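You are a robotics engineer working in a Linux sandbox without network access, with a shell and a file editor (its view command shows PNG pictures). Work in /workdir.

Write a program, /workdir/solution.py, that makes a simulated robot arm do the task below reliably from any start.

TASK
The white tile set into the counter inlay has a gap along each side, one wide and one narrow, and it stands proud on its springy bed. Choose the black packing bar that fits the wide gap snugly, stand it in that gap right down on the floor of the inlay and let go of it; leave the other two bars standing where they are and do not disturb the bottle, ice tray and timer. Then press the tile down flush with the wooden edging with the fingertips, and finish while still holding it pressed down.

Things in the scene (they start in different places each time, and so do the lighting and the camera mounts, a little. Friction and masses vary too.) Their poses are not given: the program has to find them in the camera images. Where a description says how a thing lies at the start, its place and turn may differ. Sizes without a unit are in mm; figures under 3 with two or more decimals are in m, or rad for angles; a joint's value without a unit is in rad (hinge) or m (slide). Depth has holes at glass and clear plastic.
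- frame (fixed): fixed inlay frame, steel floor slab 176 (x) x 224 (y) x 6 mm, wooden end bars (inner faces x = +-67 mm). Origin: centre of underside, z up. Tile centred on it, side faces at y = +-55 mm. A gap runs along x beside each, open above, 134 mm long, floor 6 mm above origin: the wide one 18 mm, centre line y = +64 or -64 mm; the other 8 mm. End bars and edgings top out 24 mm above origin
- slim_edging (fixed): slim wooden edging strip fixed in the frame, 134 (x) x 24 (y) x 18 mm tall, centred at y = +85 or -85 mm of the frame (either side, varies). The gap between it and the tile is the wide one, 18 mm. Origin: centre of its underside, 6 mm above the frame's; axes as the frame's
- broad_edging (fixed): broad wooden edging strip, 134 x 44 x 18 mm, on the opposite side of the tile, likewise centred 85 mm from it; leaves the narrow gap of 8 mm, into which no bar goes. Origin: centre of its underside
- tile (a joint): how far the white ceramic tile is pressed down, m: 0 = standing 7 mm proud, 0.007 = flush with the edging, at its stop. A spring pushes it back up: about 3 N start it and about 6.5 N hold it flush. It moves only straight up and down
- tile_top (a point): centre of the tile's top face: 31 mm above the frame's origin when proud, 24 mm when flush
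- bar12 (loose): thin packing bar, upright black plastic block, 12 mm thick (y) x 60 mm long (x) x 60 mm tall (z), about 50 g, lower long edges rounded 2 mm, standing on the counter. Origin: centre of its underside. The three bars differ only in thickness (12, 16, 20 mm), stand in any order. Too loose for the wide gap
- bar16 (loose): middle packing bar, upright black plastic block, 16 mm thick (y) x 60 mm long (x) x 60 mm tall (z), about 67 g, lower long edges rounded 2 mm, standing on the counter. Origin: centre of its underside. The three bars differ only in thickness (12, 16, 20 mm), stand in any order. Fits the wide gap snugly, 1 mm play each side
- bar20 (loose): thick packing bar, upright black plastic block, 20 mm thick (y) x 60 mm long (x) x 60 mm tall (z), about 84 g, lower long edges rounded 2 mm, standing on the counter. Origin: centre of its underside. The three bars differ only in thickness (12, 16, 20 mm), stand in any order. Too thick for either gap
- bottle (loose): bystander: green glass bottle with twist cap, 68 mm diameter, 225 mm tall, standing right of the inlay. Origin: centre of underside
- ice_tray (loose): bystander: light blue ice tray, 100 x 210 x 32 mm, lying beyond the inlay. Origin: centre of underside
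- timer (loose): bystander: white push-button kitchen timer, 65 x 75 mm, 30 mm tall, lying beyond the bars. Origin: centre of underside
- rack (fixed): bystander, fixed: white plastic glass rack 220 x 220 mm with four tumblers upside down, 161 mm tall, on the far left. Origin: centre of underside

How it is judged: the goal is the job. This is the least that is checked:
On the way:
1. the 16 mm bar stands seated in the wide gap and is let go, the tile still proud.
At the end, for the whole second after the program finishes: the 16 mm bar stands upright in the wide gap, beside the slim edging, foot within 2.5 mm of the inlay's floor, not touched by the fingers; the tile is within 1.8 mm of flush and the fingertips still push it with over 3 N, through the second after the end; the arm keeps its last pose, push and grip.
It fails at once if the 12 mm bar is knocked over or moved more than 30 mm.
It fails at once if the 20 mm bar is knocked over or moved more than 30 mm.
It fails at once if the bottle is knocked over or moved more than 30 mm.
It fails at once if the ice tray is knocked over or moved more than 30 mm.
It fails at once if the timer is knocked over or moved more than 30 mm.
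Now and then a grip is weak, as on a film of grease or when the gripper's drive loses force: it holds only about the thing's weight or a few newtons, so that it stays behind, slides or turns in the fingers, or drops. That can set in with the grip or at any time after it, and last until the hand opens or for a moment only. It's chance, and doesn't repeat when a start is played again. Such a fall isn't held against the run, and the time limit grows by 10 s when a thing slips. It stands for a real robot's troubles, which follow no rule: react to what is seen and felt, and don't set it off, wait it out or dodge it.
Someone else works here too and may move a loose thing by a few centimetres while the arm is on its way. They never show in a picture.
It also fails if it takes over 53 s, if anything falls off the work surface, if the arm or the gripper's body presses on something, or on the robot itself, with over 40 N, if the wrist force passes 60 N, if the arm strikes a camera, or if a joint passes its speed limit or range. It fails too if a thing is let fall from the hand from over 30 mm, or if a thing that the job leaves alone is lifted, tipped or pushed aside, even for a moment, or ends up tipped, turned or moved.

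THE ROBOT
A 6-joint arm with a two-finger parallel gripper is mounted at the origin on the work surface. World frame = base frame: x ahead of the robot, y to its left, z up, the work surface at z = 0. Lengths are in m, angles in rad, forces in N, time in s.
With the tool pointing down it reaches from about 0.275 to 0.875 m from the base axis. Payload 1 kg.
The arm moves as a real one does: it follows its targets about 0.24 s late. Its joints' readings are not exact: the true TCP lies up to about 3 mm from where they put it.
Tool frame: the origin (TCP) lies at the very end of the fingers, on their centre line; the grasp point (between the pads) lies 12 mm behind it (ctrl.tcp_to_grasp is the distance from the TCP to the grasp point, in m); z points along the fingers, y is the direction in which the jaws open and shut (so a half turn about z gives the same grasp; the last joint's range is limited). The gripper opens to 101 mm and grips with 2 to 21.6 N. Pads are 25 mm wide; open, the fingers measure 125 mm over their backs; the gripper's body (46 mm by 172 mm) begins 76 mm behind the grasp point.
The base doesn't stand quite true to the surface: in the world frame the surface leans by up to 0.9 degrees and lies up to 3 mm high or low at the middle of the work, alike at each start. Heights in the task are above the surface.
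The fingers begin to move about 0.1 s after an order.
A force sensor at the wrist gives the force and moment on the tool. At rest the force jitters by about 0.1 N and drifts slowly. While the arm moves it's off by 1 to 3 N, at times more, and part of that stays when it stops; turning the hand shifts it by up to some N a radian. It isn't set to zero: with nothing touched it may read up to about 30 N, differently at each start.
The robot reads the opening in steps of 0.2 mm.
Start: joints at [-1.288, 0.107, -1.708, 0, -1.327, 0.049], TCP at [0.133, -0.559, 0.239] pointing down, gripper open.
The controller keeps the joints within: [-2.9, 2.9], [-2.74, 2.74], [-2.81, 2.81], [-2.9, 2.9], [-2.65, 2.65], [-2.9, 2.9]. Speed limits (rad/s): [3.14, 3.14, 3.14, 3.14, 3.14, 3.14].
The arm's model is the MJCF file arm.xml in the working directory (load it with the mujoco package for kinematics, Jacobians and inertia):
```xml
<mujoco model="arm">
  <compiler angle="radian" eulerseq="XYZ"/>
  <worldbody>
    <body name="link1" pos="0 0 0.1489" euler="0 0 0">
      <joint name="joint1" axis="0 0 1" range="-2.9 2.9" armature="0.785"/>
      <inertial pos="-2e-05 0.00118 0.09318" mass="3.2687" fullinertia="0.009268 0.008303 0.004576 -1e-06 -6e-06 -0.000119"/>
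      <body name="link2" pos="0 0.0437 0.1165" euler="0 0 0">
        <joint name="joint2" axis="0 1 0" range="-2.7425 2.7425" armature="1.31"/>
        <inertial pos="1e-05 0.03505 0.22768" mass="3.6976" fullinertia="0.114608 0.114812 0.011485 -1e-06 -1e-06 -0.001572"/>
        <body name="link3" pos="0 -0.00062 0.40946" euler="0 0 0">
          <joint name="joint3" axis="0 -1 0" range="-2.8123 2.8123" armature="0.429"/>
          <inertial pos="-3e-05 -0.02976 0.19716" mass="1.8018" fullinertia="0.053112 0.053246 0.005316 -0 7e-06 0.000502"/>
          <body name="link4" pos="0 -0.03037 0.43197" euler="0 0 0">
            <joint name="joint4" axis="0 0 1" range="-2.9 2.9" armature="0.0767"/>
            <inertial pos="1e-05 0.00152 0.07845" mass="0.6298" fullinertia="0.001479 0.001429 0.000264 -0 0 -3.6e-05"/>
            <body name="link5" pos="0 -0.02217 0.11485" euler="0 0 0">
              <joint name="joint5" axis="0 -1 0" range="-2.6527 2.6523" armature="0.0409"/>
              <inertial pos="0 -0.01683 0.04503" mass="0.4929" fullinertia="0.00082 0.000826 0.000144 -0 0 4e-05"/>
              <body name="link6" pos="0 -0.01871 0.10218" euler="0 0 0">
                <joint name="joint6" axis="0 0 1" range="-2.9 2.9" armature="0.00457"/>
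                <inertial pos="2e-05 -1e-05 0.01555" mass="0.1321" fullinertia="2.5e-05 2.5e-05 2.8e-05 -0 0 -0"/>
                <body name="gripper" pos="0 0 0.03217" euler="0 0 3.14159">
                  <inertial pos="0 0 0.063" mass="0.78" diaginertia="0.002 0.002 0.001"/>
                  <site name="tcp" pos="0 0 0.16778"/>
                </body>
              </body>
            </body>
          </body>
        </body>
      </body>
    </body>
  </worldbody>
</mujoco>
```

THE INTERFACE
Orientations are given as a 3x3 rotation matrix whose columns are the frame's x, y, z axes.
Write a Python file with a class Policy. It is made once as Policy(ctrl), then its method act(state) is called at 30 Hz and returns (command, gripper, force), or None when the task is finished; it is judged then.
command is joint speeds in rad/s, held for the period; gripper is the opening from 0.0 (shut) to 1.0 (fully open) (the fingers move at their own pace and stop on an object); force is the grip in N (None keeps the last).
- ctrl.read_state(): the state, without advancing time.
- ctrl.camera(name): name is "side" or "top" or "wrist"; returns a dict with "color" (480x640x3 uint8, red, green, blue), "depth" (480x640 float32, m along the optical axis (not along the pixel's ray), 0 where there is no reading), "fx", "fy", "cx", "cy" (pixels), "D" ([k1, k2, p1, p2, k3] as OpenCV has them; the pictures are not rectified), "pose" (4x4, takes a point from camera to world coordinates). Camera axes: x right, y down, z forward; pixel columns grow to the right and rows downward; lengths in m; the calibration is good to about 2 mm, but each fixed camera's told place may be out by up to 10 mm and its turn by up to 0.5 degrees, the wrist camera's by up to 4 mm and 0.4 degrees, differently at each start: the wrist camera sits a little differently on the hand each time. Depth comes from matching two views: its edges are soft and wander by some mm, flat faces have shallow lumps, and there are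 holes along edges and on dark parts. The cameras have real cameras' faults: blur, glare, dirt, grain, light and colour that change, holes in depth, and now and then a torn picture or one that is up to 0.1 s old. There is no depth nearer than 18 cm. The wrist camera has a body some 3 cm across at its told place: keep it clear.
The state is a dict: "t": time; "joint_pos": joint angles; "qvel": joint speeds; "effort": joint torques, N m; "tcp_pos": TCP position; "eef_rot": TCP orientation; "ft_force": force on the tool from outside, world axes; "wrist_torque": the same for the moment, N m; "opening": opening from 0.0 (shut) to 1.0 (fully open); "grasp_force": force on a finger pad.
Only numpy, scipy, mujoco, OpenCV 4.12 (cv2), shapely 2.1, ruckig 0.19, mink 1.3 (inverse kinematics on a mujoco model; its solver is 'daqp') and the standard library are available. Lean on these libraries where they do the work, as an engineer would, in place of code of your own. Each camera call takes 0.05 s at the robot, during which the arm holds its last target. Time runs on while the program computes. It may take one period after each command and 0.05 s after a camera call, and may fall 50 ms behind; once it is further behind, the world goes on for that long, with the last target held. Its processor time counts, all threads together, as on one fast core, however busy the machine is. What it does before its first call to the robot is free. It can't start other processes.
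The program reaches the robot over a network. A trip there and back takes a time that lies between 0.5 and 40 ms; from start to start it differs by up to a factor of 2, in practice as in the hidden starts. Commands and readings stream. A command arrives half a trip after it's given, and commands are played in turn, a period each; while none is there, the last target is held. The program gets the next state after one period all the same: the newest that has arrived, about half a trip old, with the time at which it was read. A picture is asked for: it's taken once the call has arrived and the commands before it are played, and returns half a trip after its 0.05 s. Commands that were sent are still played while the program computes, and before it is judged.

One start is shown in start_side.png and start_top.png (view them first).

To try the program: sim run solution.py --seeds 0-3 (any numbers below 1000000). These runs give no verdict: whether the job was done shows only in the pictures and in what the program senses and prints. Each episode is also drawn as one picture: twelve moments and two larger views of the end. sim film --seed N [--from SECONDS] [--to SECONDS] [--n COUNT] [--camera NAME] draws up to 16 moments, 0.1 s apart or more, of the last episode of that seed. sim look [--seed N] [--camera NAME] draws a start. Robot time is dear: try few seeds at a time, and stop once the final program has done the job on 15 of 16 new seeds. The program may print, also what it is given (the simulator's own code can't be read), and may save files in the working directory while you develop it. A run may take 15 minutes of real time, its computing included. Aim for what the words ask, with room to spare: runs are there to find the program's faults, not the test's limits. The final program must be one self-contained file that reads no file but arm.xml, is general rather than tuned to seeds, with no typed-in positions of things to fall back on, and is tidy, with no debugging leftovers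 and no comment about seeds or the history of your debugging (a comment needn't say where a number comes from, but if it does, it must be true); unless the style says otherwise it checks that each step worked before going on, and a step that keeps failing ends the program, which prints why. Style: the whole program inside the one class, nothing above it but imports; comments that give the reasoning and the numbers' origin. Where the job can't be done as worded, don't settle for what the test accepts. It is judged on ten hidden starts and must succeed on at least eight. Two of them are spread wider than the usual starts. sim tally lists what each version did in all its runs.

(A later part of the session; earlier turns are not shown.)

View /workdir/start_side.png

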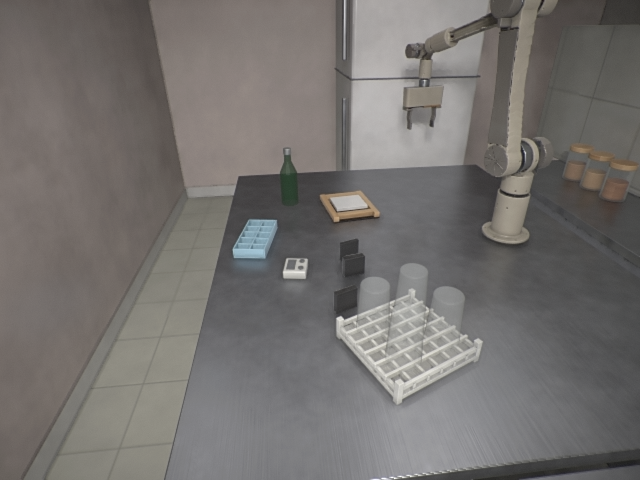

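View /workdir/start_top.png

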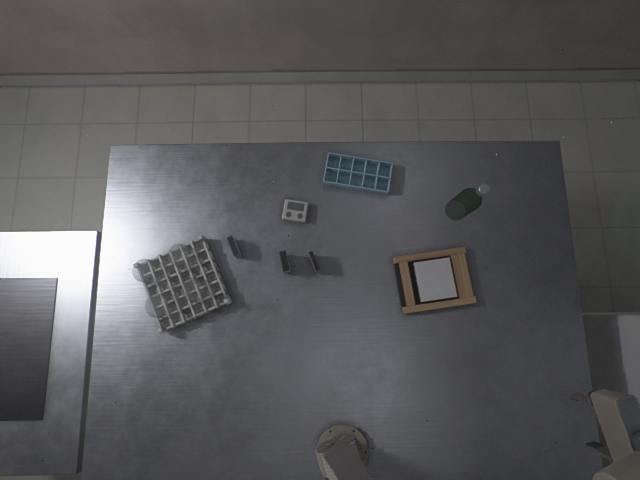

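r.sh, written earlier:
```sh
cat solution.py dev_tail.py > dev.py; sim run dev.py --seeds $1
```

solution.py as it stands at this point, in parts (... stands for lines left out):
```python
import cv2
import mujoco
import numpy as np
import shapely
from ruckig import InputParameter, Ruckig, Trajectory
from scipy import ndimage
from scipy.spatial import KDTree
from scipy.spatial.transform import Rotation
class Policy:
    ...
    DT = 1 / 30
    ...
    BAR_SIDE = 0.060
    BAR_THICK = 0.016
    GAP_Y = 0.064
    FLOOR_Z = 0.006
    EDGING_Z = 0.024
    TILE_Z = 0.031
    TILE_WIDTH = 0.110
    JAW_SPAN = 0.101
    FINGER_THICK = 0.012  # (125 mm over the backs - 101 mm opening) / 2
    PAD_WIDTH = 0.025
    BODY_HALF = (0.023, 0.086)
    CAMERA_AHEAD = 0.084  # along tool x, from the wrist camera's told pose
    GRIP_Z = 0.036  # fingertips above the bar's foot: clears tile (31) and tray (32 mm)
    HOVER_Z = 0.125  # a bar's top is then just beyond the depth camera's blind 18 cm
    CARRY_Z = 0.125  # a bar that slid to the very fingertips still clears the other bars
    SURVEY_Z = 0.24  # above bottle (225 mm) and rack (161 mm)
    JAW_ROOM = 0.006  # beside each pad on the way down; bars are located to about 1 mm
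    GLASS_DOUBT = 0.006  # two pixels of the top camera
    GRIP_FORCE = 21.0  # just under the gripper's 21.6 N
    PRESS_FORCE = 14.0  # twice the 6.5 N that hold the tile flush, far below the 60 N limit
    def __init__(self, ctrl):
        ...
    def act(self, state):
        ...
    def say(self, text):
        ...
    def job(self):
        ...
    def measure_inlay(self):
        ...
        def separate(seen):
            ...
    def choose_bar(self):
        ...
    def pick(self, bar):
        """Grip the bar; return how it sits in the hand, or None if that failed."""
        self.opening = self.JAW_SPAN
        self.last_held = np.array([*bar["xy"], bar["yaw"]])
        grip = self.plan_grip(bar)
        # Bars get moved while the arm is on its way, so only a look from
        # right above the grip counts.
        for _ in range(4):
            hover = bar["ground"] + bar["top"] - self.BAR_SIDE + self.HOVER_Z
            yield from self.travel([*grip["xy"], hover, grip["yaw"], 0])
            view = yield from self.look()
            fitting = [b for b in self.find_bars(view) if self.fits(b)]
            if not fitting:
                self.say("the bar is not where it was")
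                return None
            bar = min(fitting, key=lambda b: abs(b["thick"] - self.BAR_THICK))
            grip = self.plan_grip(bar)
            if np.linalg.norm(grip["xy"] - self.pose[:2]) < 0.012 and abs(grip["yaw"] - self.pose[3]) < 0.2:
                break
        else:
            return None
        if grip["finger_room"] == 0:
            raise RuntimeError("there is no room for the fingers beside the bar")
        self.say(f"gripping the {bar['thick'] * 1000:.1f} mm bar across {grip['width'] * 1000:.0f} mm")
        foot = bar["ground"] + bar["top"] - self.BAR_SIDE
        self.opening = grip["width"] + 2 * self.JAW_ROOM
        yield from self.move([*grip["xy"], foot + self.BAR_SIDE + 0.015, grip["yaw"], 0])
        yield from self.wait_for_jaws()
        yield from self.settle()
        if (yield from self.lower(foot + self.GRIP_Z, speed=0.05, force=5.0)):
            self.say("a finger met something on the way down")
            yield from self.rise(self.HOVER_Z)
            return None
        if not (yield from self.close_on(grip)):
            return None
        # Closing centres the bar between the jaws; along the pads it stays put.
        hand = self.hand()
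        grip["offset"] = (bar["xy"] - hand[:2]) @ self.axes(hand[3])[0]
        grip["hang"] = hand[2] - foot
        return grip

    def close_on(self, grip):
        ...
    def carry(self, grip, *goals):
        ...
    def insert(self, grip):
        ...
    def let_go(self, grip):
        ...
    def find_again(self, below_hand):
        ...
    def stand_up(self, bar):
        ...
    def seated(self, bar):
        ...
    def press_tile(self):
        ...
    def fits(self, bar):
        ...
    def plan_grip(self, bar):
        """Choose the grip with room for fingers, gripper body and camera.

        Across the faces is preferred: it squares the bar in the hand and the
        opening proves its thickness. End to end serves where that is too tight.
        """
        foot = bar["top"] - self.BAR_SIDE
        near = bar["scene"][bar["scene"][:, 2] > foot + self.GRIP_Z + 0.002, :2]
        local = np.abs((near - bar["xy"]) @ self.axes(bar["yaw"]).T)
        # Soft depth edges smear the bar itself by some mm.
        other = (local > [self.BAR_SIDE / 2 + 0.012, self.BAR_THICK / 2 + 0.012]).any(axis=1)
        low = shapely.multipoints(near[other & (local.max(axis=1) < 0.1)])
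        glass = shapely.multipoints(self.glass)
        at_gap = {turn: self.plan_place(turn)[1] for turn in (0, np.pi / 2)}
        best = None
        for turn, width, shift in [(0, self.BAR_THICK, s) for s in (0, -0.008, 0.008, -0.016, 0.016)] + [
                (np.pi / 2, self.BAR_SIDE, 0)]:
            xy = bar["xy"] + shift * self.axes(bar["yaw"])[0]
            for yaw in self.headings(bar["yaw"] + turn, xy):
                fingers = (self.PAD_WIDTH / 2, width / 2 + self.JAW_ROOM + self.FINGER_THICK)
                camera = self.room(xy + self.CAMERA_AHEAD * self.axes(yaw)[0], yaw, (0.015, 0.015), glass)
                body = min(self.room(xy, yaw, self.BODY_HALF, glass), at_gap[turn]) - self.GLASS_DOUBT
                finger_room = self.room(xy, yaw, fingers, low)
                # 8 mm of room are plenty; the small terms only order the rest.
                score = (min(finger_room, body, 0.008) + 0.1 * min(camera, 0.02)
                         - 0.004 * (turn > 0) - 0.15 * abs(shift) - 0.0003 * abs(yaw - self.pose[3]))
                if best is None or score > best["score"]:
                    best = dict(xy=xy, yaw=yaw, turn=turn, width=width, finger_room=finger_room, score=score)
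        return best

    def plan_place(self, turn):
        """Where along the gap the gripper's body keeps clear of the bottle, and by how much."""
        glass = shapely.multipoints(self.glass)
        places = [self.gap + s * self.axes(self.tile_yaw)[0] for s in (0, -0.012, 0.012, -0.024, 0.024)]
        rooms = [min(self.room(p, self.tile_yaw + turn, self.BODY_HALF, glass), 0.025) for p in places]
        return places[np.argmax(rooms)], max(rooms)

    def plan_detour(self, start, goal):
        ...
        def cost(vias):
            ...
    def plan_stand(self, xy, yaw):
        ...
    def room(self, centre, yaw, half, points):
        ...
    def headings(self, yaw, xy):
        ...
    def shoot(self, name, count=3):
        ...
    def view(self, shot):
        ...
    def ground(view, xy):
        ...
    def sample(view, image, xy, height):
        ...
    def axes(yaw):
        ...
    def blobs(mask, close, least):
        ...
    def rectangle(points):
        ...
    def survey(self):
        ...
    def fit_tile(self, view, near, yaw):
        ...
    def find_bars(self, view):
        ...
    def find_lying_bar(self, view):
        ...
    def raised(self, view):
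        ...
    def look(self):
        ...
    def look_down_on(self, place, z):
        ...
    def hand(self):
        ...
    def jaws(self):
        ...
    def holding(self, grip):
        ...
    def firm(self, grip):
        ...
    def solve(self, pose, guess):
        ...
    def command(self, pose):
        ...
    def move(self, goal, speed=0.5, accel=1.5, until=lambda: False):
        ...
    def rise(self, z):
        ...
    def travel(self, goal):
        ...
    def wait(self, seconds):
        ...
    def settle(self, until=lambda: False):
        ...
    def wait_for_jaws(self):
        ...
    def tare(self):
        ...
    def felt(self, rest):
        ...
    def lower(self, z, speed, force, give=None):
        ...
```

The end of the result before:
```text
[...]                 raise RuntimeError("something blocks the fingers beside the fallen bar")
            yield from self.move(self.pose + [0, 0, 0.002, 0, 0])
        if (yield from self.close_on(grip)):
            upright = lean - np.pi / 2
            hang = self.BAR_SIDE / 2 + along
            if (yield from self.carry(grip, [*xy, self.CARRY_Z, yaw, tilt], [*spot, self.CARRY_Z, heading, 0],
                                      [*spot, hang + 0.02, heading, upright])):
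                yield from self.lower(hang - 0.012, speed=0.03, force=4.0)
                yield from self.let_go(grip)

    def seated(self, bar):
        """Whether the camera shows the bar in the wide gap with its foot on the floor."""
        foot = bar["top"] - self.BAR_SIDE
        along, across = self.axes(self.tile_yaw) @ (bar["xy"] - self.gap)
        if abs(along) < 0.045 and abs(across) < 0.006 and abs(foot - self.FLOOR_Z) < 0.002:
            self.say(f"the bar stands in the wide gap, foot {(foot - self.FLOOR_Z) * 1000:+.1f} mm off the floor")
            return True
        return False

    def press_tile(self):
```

```bash
cd /workdir; python - <<'E'
s=open('solution.py').read()
def rep(a,b):
    global s
    assert s.count(a)==1,a
    s=s.replace(a,b)
rep('''            if np.linalg.norm(grip["xy"] - self.pose[:2]) < 0.012 and abs(grip["yaw"] - self.pose[3]) < 0.2:
''','''            if self.over(grip["xy"], grip["yaw"]):
''')
rep('''                # 8 mm of room are plenty; the small terms only order the rest.
''','''                # 8 mm of room are plenty. The small terms only order the rest, and
                # keep the hand from dithering between two grips that are as good.
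''')
rep('''+ 0.1 * min(camera, 0.02)
''','''+ 0.1 * min(camera, 0.02) + 0.001 * self.over(xy, yaw)
''')
rep('''    def plan_place(self''','''    def over(self, xy, yaw):
        """Whether the hand is so nearly above a grip that it can go straight down to it."""
        return np.linalg.norm(xy - self.pose[:2]) < 0.012 and abs(yaw - self.pose[3]) < 0.2

    def plan_place(self''')
open('solution.py','w').write(s)
E
sim run solution.py --seeds 1000-1007
```

```text
seed 1000: ran (29.69 s, 0.07 s of it while the program computed)
  peaks (forces smoothed over 0.04 s; joint_speed as a share of its limit): {'wrist_N': 15.9, 'joint_speed': 0.72}; upsets: ['bar16 was moved 30 mm at 2.8 s']
  printed:
    [  6.2 s] tile at [ 0.5668 -0.1159], wide gap at [ 0.5773 -0.0528]
    [  8.3 s] bars measure [12.2 15.4 19.7] mm
    [ 10.1 s] gripping the 15.5 mm bar across 16 mm
    [ 19.9 s] the bar's foot stopped 6.5 mm above the counter
    [ 22.8 s] the bar stands in the wide gap, foot +0.2 mm off the floor
    [ 28.4 s] holding the tile 7.1 mm down with 14.9 N
seed 1001: ran (31.7 s, 0.14 s of it while the program computed)
  peaks (forces smoothed over 0.04 s; joint_speed as a share of its limit): {'wrist_N': 14.97, 'joint_speed': 0.72}; upsets: ['bar16 was moved 31 mm at 9.1 s']
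  printed:
    [  6.2 s] tile at [ 0.5849 -0.1594], wide gap at [ 0.5996 -0.2217]
    [  8.4 s] bars measure [11.7 16.  19.1] mm
    [ 11.2 s] gripping the 15.6 mm bar across 16 mm
    [ 22.0 s] the bar's foot stopped 5.9 mm above the counter
    [ 24.9 s] the bar stands in the wide gap, foot +0.1 mm off the floor
    [ 30.4 s] holding the tile 7.0 mm down with 14.6 N
seed 1002: ran (31.58 s, 0.13 s of it while the program computed)
  peaks (forces smoothed over 0.04 s; joint_speed as a share of its limit): {'wrist_N': 16.25, 'joint_speed': 0.72}
  printed:
    [  6.0 s] tile at [ 0.4237 -0.2553], wide gap at [ 0.4274 -0.1914]
    [  8.4 s] bars measure [11.5 15.5 18.7] mm
    [ 10.8 s] gripping the 15.4 mm bar across 16 mm
    [ 21.7 s] the bar's foot stopped 4.6 mm above the counter
    [ 24.6 s] the bar stands in the wide gap, foot +0.1 mm off the floor
    [ 30.3 s] holding the tile 7.1 mm down with 15.6 N
seed 1003: ran (28.62 s, 0.12 s of it while the program computed)
  peaks (forces smoothed over 0.04 s; joint_speed as a share of its limit): {'wrist_N': 15.39, 'joint_speed': 0.72}; upsets: ['bar16 was moved 34 mm at 2.9 s']
  printed:
    [  6.3 s] tile at [ 0.5764 -0.0819], wide gap at [ 0.5693 -0.0183]
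    [  8.3 s] bars measure [11.2 14.6 20.3] mm
    [ 10.0 s] gripping the 15.7 mm bar across 16 mm
    [ 19.0 s] the bar's foot stopped 6.5 mm above the counter
    [ 21.8 s] the bar stands in the wide gap, foot +0.3 mm off the floor
    [ 27.3 s] holding the tile 7.0 mm down with 14.7 N
seed 1004: ran (29.2 s, 0.12 s of it while the program computed)
  peaks (forces smoothed over 0.04 s; joint_speed as a share of its limit): {'wrist_N': 15.27, 'joint_speed': 0.72}; upsets: ['bar16 was moved 32 mm at 7.2 s']
  printed:
    [  6.3 s] tile at [ 0.5827 -0.0825], wide gap at [ 0.5863 -0.0186]
    [  8.4 s] bars measure [11.1 14.9 20.5] mm
    [ 10.2 s] gripping the 15.8 mm bar across 16 mm
    [ 19.2 s] the bar's foot stopped 6.1 mm above the counter
    [ 22.1 s] the bar stands in the wide gap, foot -0.1 mm off the floor
    [ 27.9 s] holding the tile 7.1 mm down with 14.7 N
seed 1005: ran (30.64 s, 0.13 s of it while the program computed)
  peaks (forces smoothed over 0.04 s; joint_speed as a share of its limit): {'wrist_N': 17.76, 'joint_speed': 0.72}
  printed:
    [  6.0 s] tile at [ 0.4334 -0.1152], wide gap at [ 0.4275 -0.0515]
    [  8.2 s] bars measure [12.1 15.6 18.7] mm
    [ 10.0 s] gripping the 15.9 mm bar across 16 mm
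    [ 20.2 s] the bar's foot stopped 6.5 mm above the counter
    [ 23.1 s] the bar stands in the wide gap, foot +0.3 mm off the floor
    [ 29.3 s] holding the tile 7.0 mm down with 13.1 N
seed 1006: ran (32.35 s, 0.07 s of it while the program computed)
  peaks (forces smoothed over 0.04 s; joint_speed as a share of its limit): {'wrist_N': 15.48, 'joint_speed': 0.72}; upsets: ['bar16 was moved 27 mm at 9.2 s']
  printed:
    [  6.0 s] tile at [ 0.5589 -0.2229], wide gap at [ 0.5685 -0.1597]
    [  8.4 s] bars measure [11.5 15.3 19.9] mm
    [ 11.9 s] gripping the 15.4 mm bar across 16 mm
    [ 22.9 s] the bar's foot stopped 6.5 mm above the counter
    [ 25.7 s] the bar stands in the wide gap, foot +0.2 mm off the floor
    [ 31.0 s] holding the tile 7.1 mm down with 14.4 N
seed 1007: ran (30.69 s, 0.15 s of it while the program computed)
  peaks (forces smoothed over 0.04 s; joint_speed as a share of its limit): {'wrist_N': 18.03, 'joint_speed': 0.72}; upsets: ['bar16 was moved 19 mm at 7.4 s']
  printed:
    [  6.2 s] tile at [ 0.427  -0.1309], wide gap at [ 0.4381 -0.0679]
    [  8.5 s] bars measure [11.7 16.  20.7] mm
    [ 10.1 s] gripping the 15.8 mm bar across 16 mm
    [ 20.5 s] the bar's foot stopped 6.4 mm above the counter
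    [ 23.4 s] the bar stands in the wide gap, foot +0.2 mm off the floor
    [ 29.4 s] holding the tile 7.0 mm down with 13.4 N
seed 1000 drawn, picture: /workdir/pics/film_28_1000.png
seed 1001 drawn, picture: /workdir/pics/film_28_1001.png
seed 1002 drawn, picture: /workdir/pics/film_28_1002.png
seed 1003 drawn, picture: /workdir/pics/film_28_1003.png
seed 1004 drawn, picture: /workdir/pics/film_28_1004.png
seed 1005 drawn, picture: /workdir/pics/film_28_1005.png
seed 1006 drawn, picture: /workdir/pics/film_28_1006.png
seed 1007 drawn, picture: /workdir/pics/film_28_1007.png
8 run
```

```bash
cd /workdir; sim run solution.py --seeds 1008-1015 | grep -v drawn; sim tally | tail -3; python -c "
import cv2,glob,numpy as np
I=[cv2.resize(cv2.imread(glob.glob(f'pics/film_*_{s}.png')[0])[675:],None,fx=.55,fy=.55,interpolation=cv2.INTER_AREA) for s in range(1000,1016)]
I+=[I[0]*0]*2
cv2.imwrite('m.png',np.vstack([np.hstack(I[i:i+3]) for i in range(0,18,3)]))"
```

View /workdir/m.png

```text
seed 1008: ran (30.2 s, 0.17 s of it while the program computed)
  peaks (forces smoothed over 0.04 s; joint_speed as a share of its limit): {'wrist_N': 15.35, 'joint_speed': 0.72}; upsets: ['bar16 was moved 19 mm at 7.1 s']
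  printed:
    [  6.1 s] tile at [ 0.5365 -0.2371], wide gap at [ 0.5558 -0.2981]
    [  8.4 s] bars measure [11.6 15.5 19.1] mm
    [ 10.3 s] gripping the 15.4 mm bar across 16 mm
    [ 20.1 s] the bar's foot stopped 5.3 mm above the counter
    [ 23.0 s] the bar stands in the wide gap, foot -0.3 mm off the floor
    [ 28.9 s] holding the tile 7.1 mm down with 14.9 N
seed 1009: ran (29.4 s, 0.17 s of it while the program computed)
  peaks (forces smoothed over 0.04 s; joint_speed as a share of its limit): {'wrist_N': 15.39, 'joint_speed': 0.72}; upsets: ['bar16 was moved 32 mm at 7.1 s']
  printed:
    [  6.1 s] tile at [ 0.5923 -0.2306], wide gap at [ 0.5999 -0.167 ]
    [  8.5 s] bars measure [11.8 15.7 19.7] mm
    [ 10.4 s] gripping the 15.7 mm bar across 16 mm
    [ 19.8 s] the bar's foot stopped 6.5 mm above the counter
    [ 22.6 s] the bar stands in the wide gap, foot +0.2 mm off the floor
    [ 28.1 s] holding the tile 7.1 mm down with 14.4 N
seed 1010: ran (29.64 s, 0.14 s of it while the program computed)
  peaks (forces smoothed over 0.04 s; joint_speed as a share of its limit): {'wrist_N': 15.91, 'joint_speed': 0.72}
  printed:
    [  5.8 s] tile at [ 0.4558 -0.2716], wide gap at [ 0.4747 -0.3327]
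    [  8.3 s] bars measure [12.1 15.3 19.4] mm
    [ 10.2 s] gripping the 15.7 mm bar across 16 mm
    [ 20.3 s] the bar's foot stopped 6.0 mm above the counter
    [ 23.1 s] the bar stands in the wide gap, foot +0.2 mm off the floor
    [ 28.3 s] holding the tile 7.1 mm down with 15.3 N
seed 1011: ran (32.63 s, 0.15 s of it while the program computed)
  peaks (forces smoothed over 0.04 s; joint_speed as a share of its limit): {'wrist_N': 14.69, 'joint_speed': 0.72}; upsets: ['bar16 was moved 32 mm at 10.6 s']
  printed:
    [  6.3 s] tile at [ 0.5851 -0.0893], wide gap at [ 0.6002 -0.0271]
    [  8.4 s] bars measure [12.5 19.5] mm
    [ 10.0 s] bars measure [12.5 15.5 19.5] mm
    [ 12.9 s] gripping the 15.7 mm bar across 16 mm
    [ 23.0 s] the bar's foot stopped 6.4 mm above the counter
    [ 25.9 s] the bar stands in the wide gap, foot +0.0 mm off the floor
    [ 31.3 s] holding the tile 7.1 mm down with 14.4 N
seed 1012: ran (49.33 s, 0.18 s of it while the program computed)
  peaks (forces smoothed over 0.04 s; joint_speed as a share of its limit): {'wrist_N': 17.53, 'joint_speed': 0.72}
  printed:
    [  5.9 s] tile at [ 0.4124 -0.2455], wide gap at [ 0.3977 -0.1833]
    [  8.2 s] bars measure [11.5 15.6 20.1] mm
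    [ 10.1 s] gripping the 15.6 mm bar across 16 mm
    [ 13.4 s] the grip went weak: putting the bar back
    [ 19.2 s] gripping the 15.3 mm bar across 16 mm
    [ 22.6 s] the grip went weak: putting the bar back
    [ 28.4 s] gripping the 15.4 mm bar across 16 mm
    [ 38.8 s] the bar's foot stopped 5.7 mm above the counter
    [ 41.7 s] the bar stands in the wide gap, foot -0.2 mm off the floor
    [ 48.0 s] holding the tile 7.1 mm down with 13.7 N
seed 1013: ran (31.54 s, 0.18 s of it while the program computed)
  peaks (forces smoothed over 0.04 s; joint_speed as a share of its limit): {'wrist_N': 15.74, 'joint_speed': 0.72}; upsets: ['bar16 was moved 30 mm at 9.1 s']
  printed:
    [  6.0 s] tile at [ 0.4507 -0.2411], wide gap at [ 0.4522 -0.1771]
    [  8.4 s] bars measure [11.  16.  19.5] mm
    [ 11.4 s] gripping the 15.7 mm bar across 16 mm
    [ 21.8 s] the bar's foot stopped 6.2 mm above the counter
    [ 24.6 s] the bar stands in the wide gap, foot +0.1 mm off the floor
    [ 30.2 s] holding the tile 7.1 mm down with 15.4 N
seed 1014: ran (32.03 s, 0.14 s of it while the program computed)
  peaks (forces smoothed over 0.04 s; joint_speed as a share of its limit): {'wrist_N': 15.0, 'joint_speed': 0.72}
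  printed:
    [  6.3 s] tile at [ 0.622  -0.1379], wide gap at [ 0.6027 -0.0769]
    [  8.6 s] bars measure [11.5 15.4 19.2] mm
    [ 11.0 s] gripping the 15.7 mm bar across 16 mm
    [ 22.1 s] the bar's foot stopped 5.7 mm above the counter
    [ 24.9 s] the bar stands in the wide gap, foot -0.3 mm off the floor
    [ 30.7 s] holding the tile 7.1 mm down with 14.5 N
seed 1015: ran (31.17 s, 0.15 s of it while the program computed)
  peaks (forces smoothed over 0.04 s; joint_speed as a share of its limit): {'wrist_N': 15.19, 'joint_speed': 0.72}; upsets: ['bar16 was moved 29 mm at 7.8 s']
  printed:
    [  6.2 s] tile at [ 0.6239 -0.2598], wide gap at [ 0.639  -0.1976]
    [  8.6 s] bars measure [12.  15.8 18.9] mm
    [ 10.3 s] gripping the 15.8 mm bar across 16 mm
    [ 21.2 s] the bar's foot stopped 6.0 mm above the counter
    [ 24.1 s] the bar stands in the wide gap, foot -0.1 mm off the floor
    [ 29.9 s] holding the tile 7.1 mm down with 14.2 N
8 run
version 10, dev.py: 1 runs, on seeds 8; peak wrist force 12 N, highest fall 62 mm, largest shift of a thing to be left alone 88 mm
version 11, dev.py: 2 runs, on seeds 8,12; peak wrist force 16 N, highest fall 67 mm, largest shift of a thing to be left alone 0 mm
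version 12, solution.py as it stands: 16 runs, on seeds 1000-1015; peak wrist force 18 N, highest fall 0 mm, largest shift of a thing to be left alone 0 mm
```

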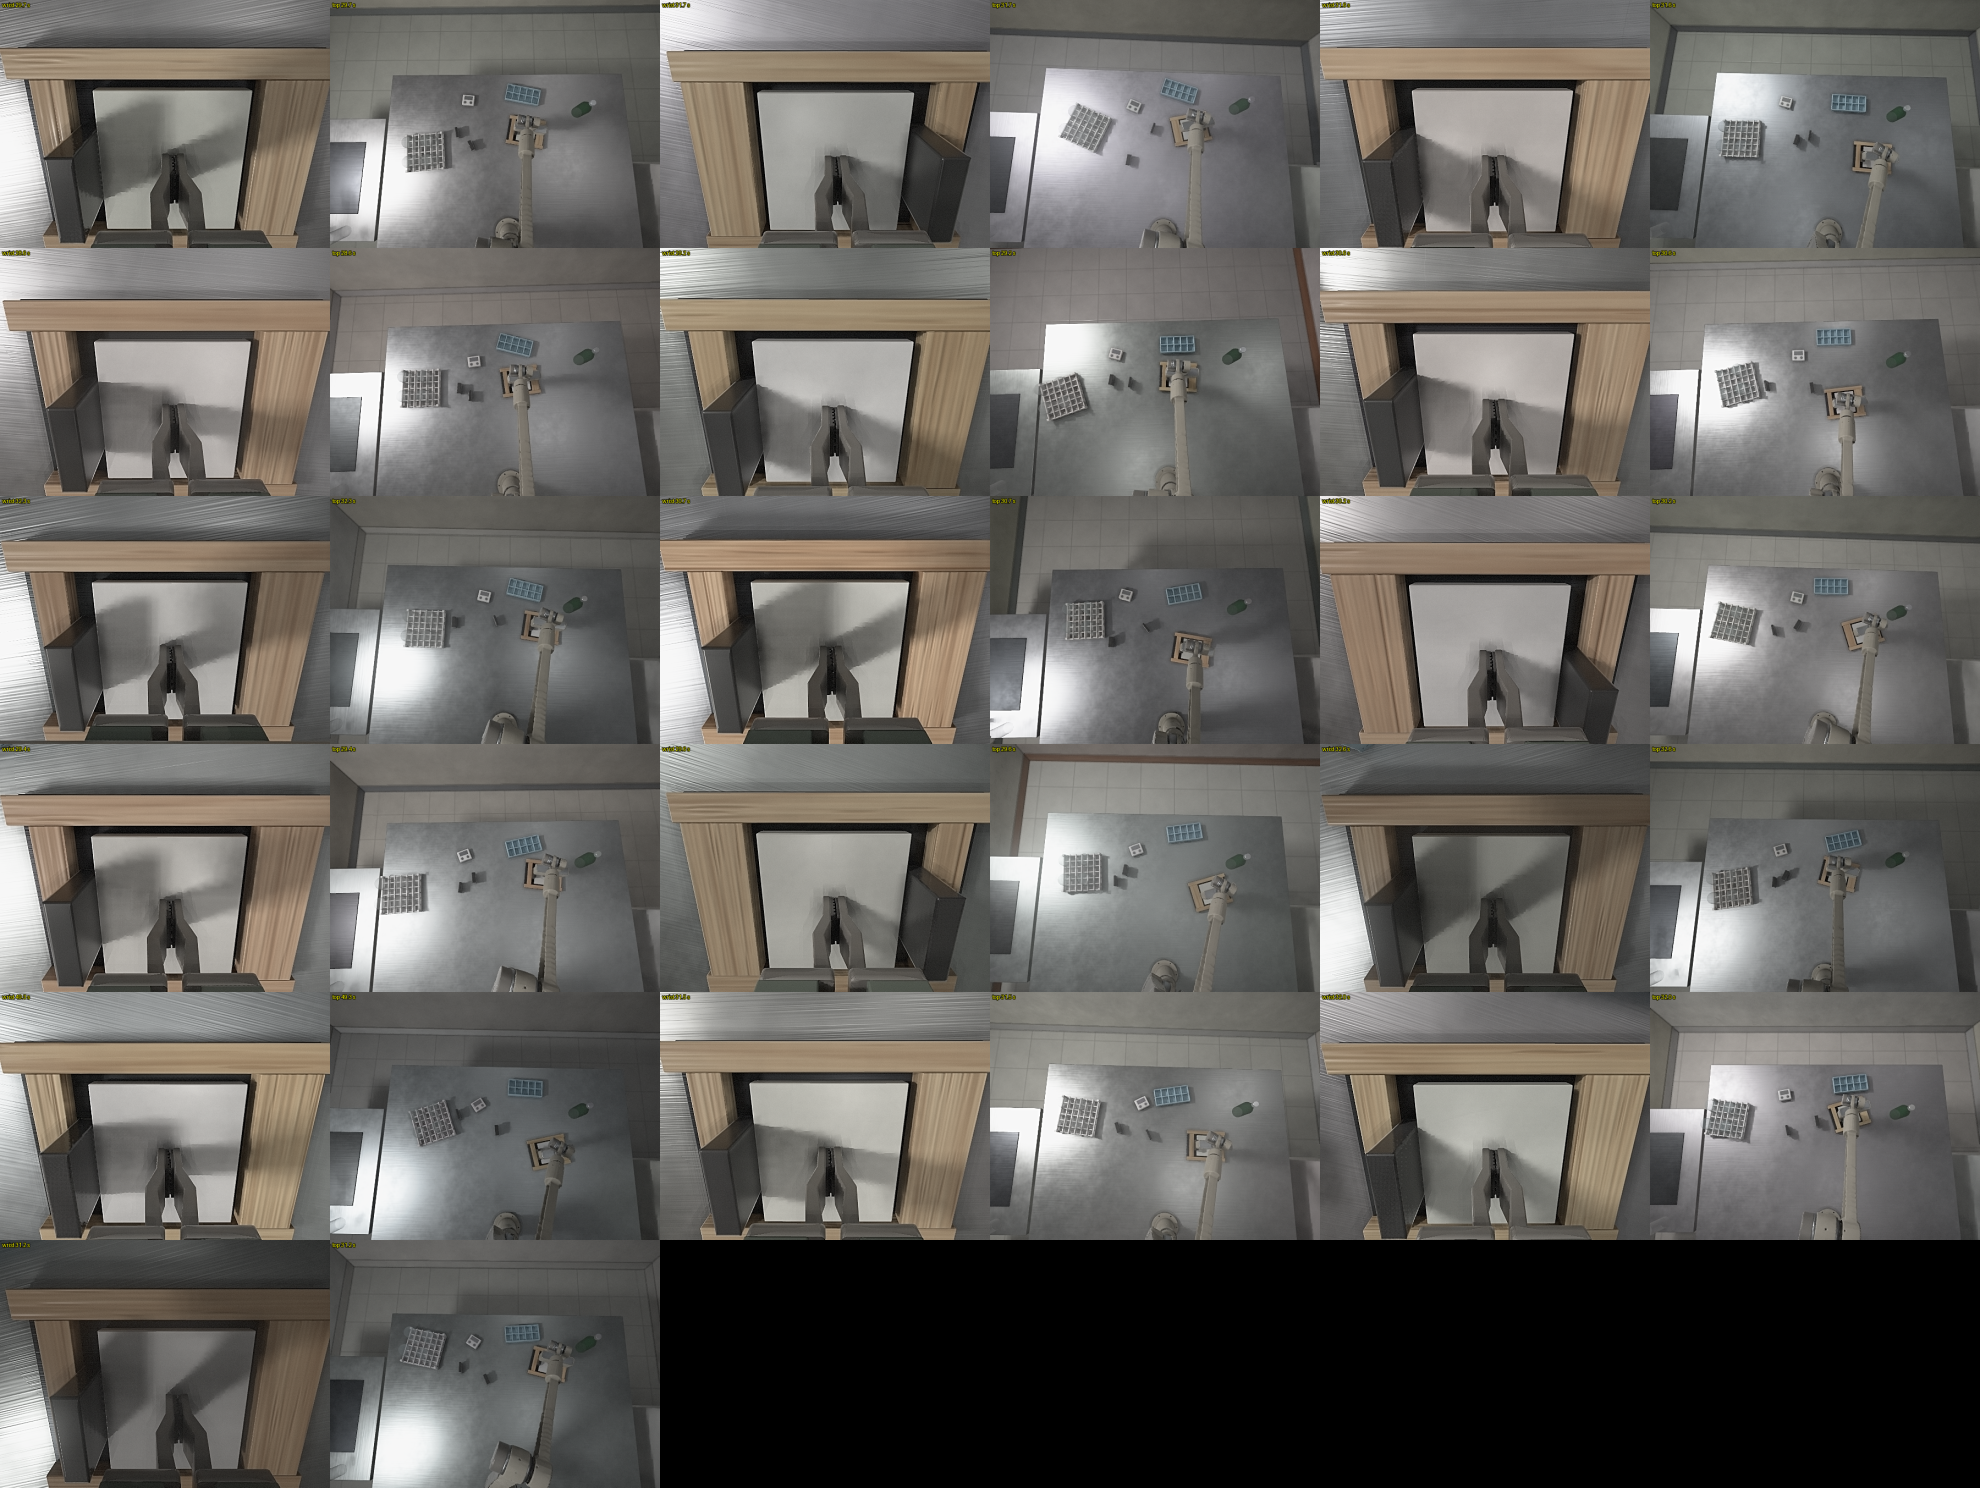

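```bash
cd /workdir; rm -rf d dev*.py inj_*.py probe*.py lib.py lg.py off.py t1.py v.py r.sh log m.png m2.png __pycache__; ls; grep -n -i "seed\|debug\|pickle\|open(" solution.py; sim tally | tail -1
```

```text
arm.xml
pics
solution.py
start_side.png
start_top.png
version 12, solution.py as it stands: 16 runs, on seeds 1000-1015; peak wrist force 18 N, highest fall 0 mm, largest shift of a thing to be left alone 0 mm
```

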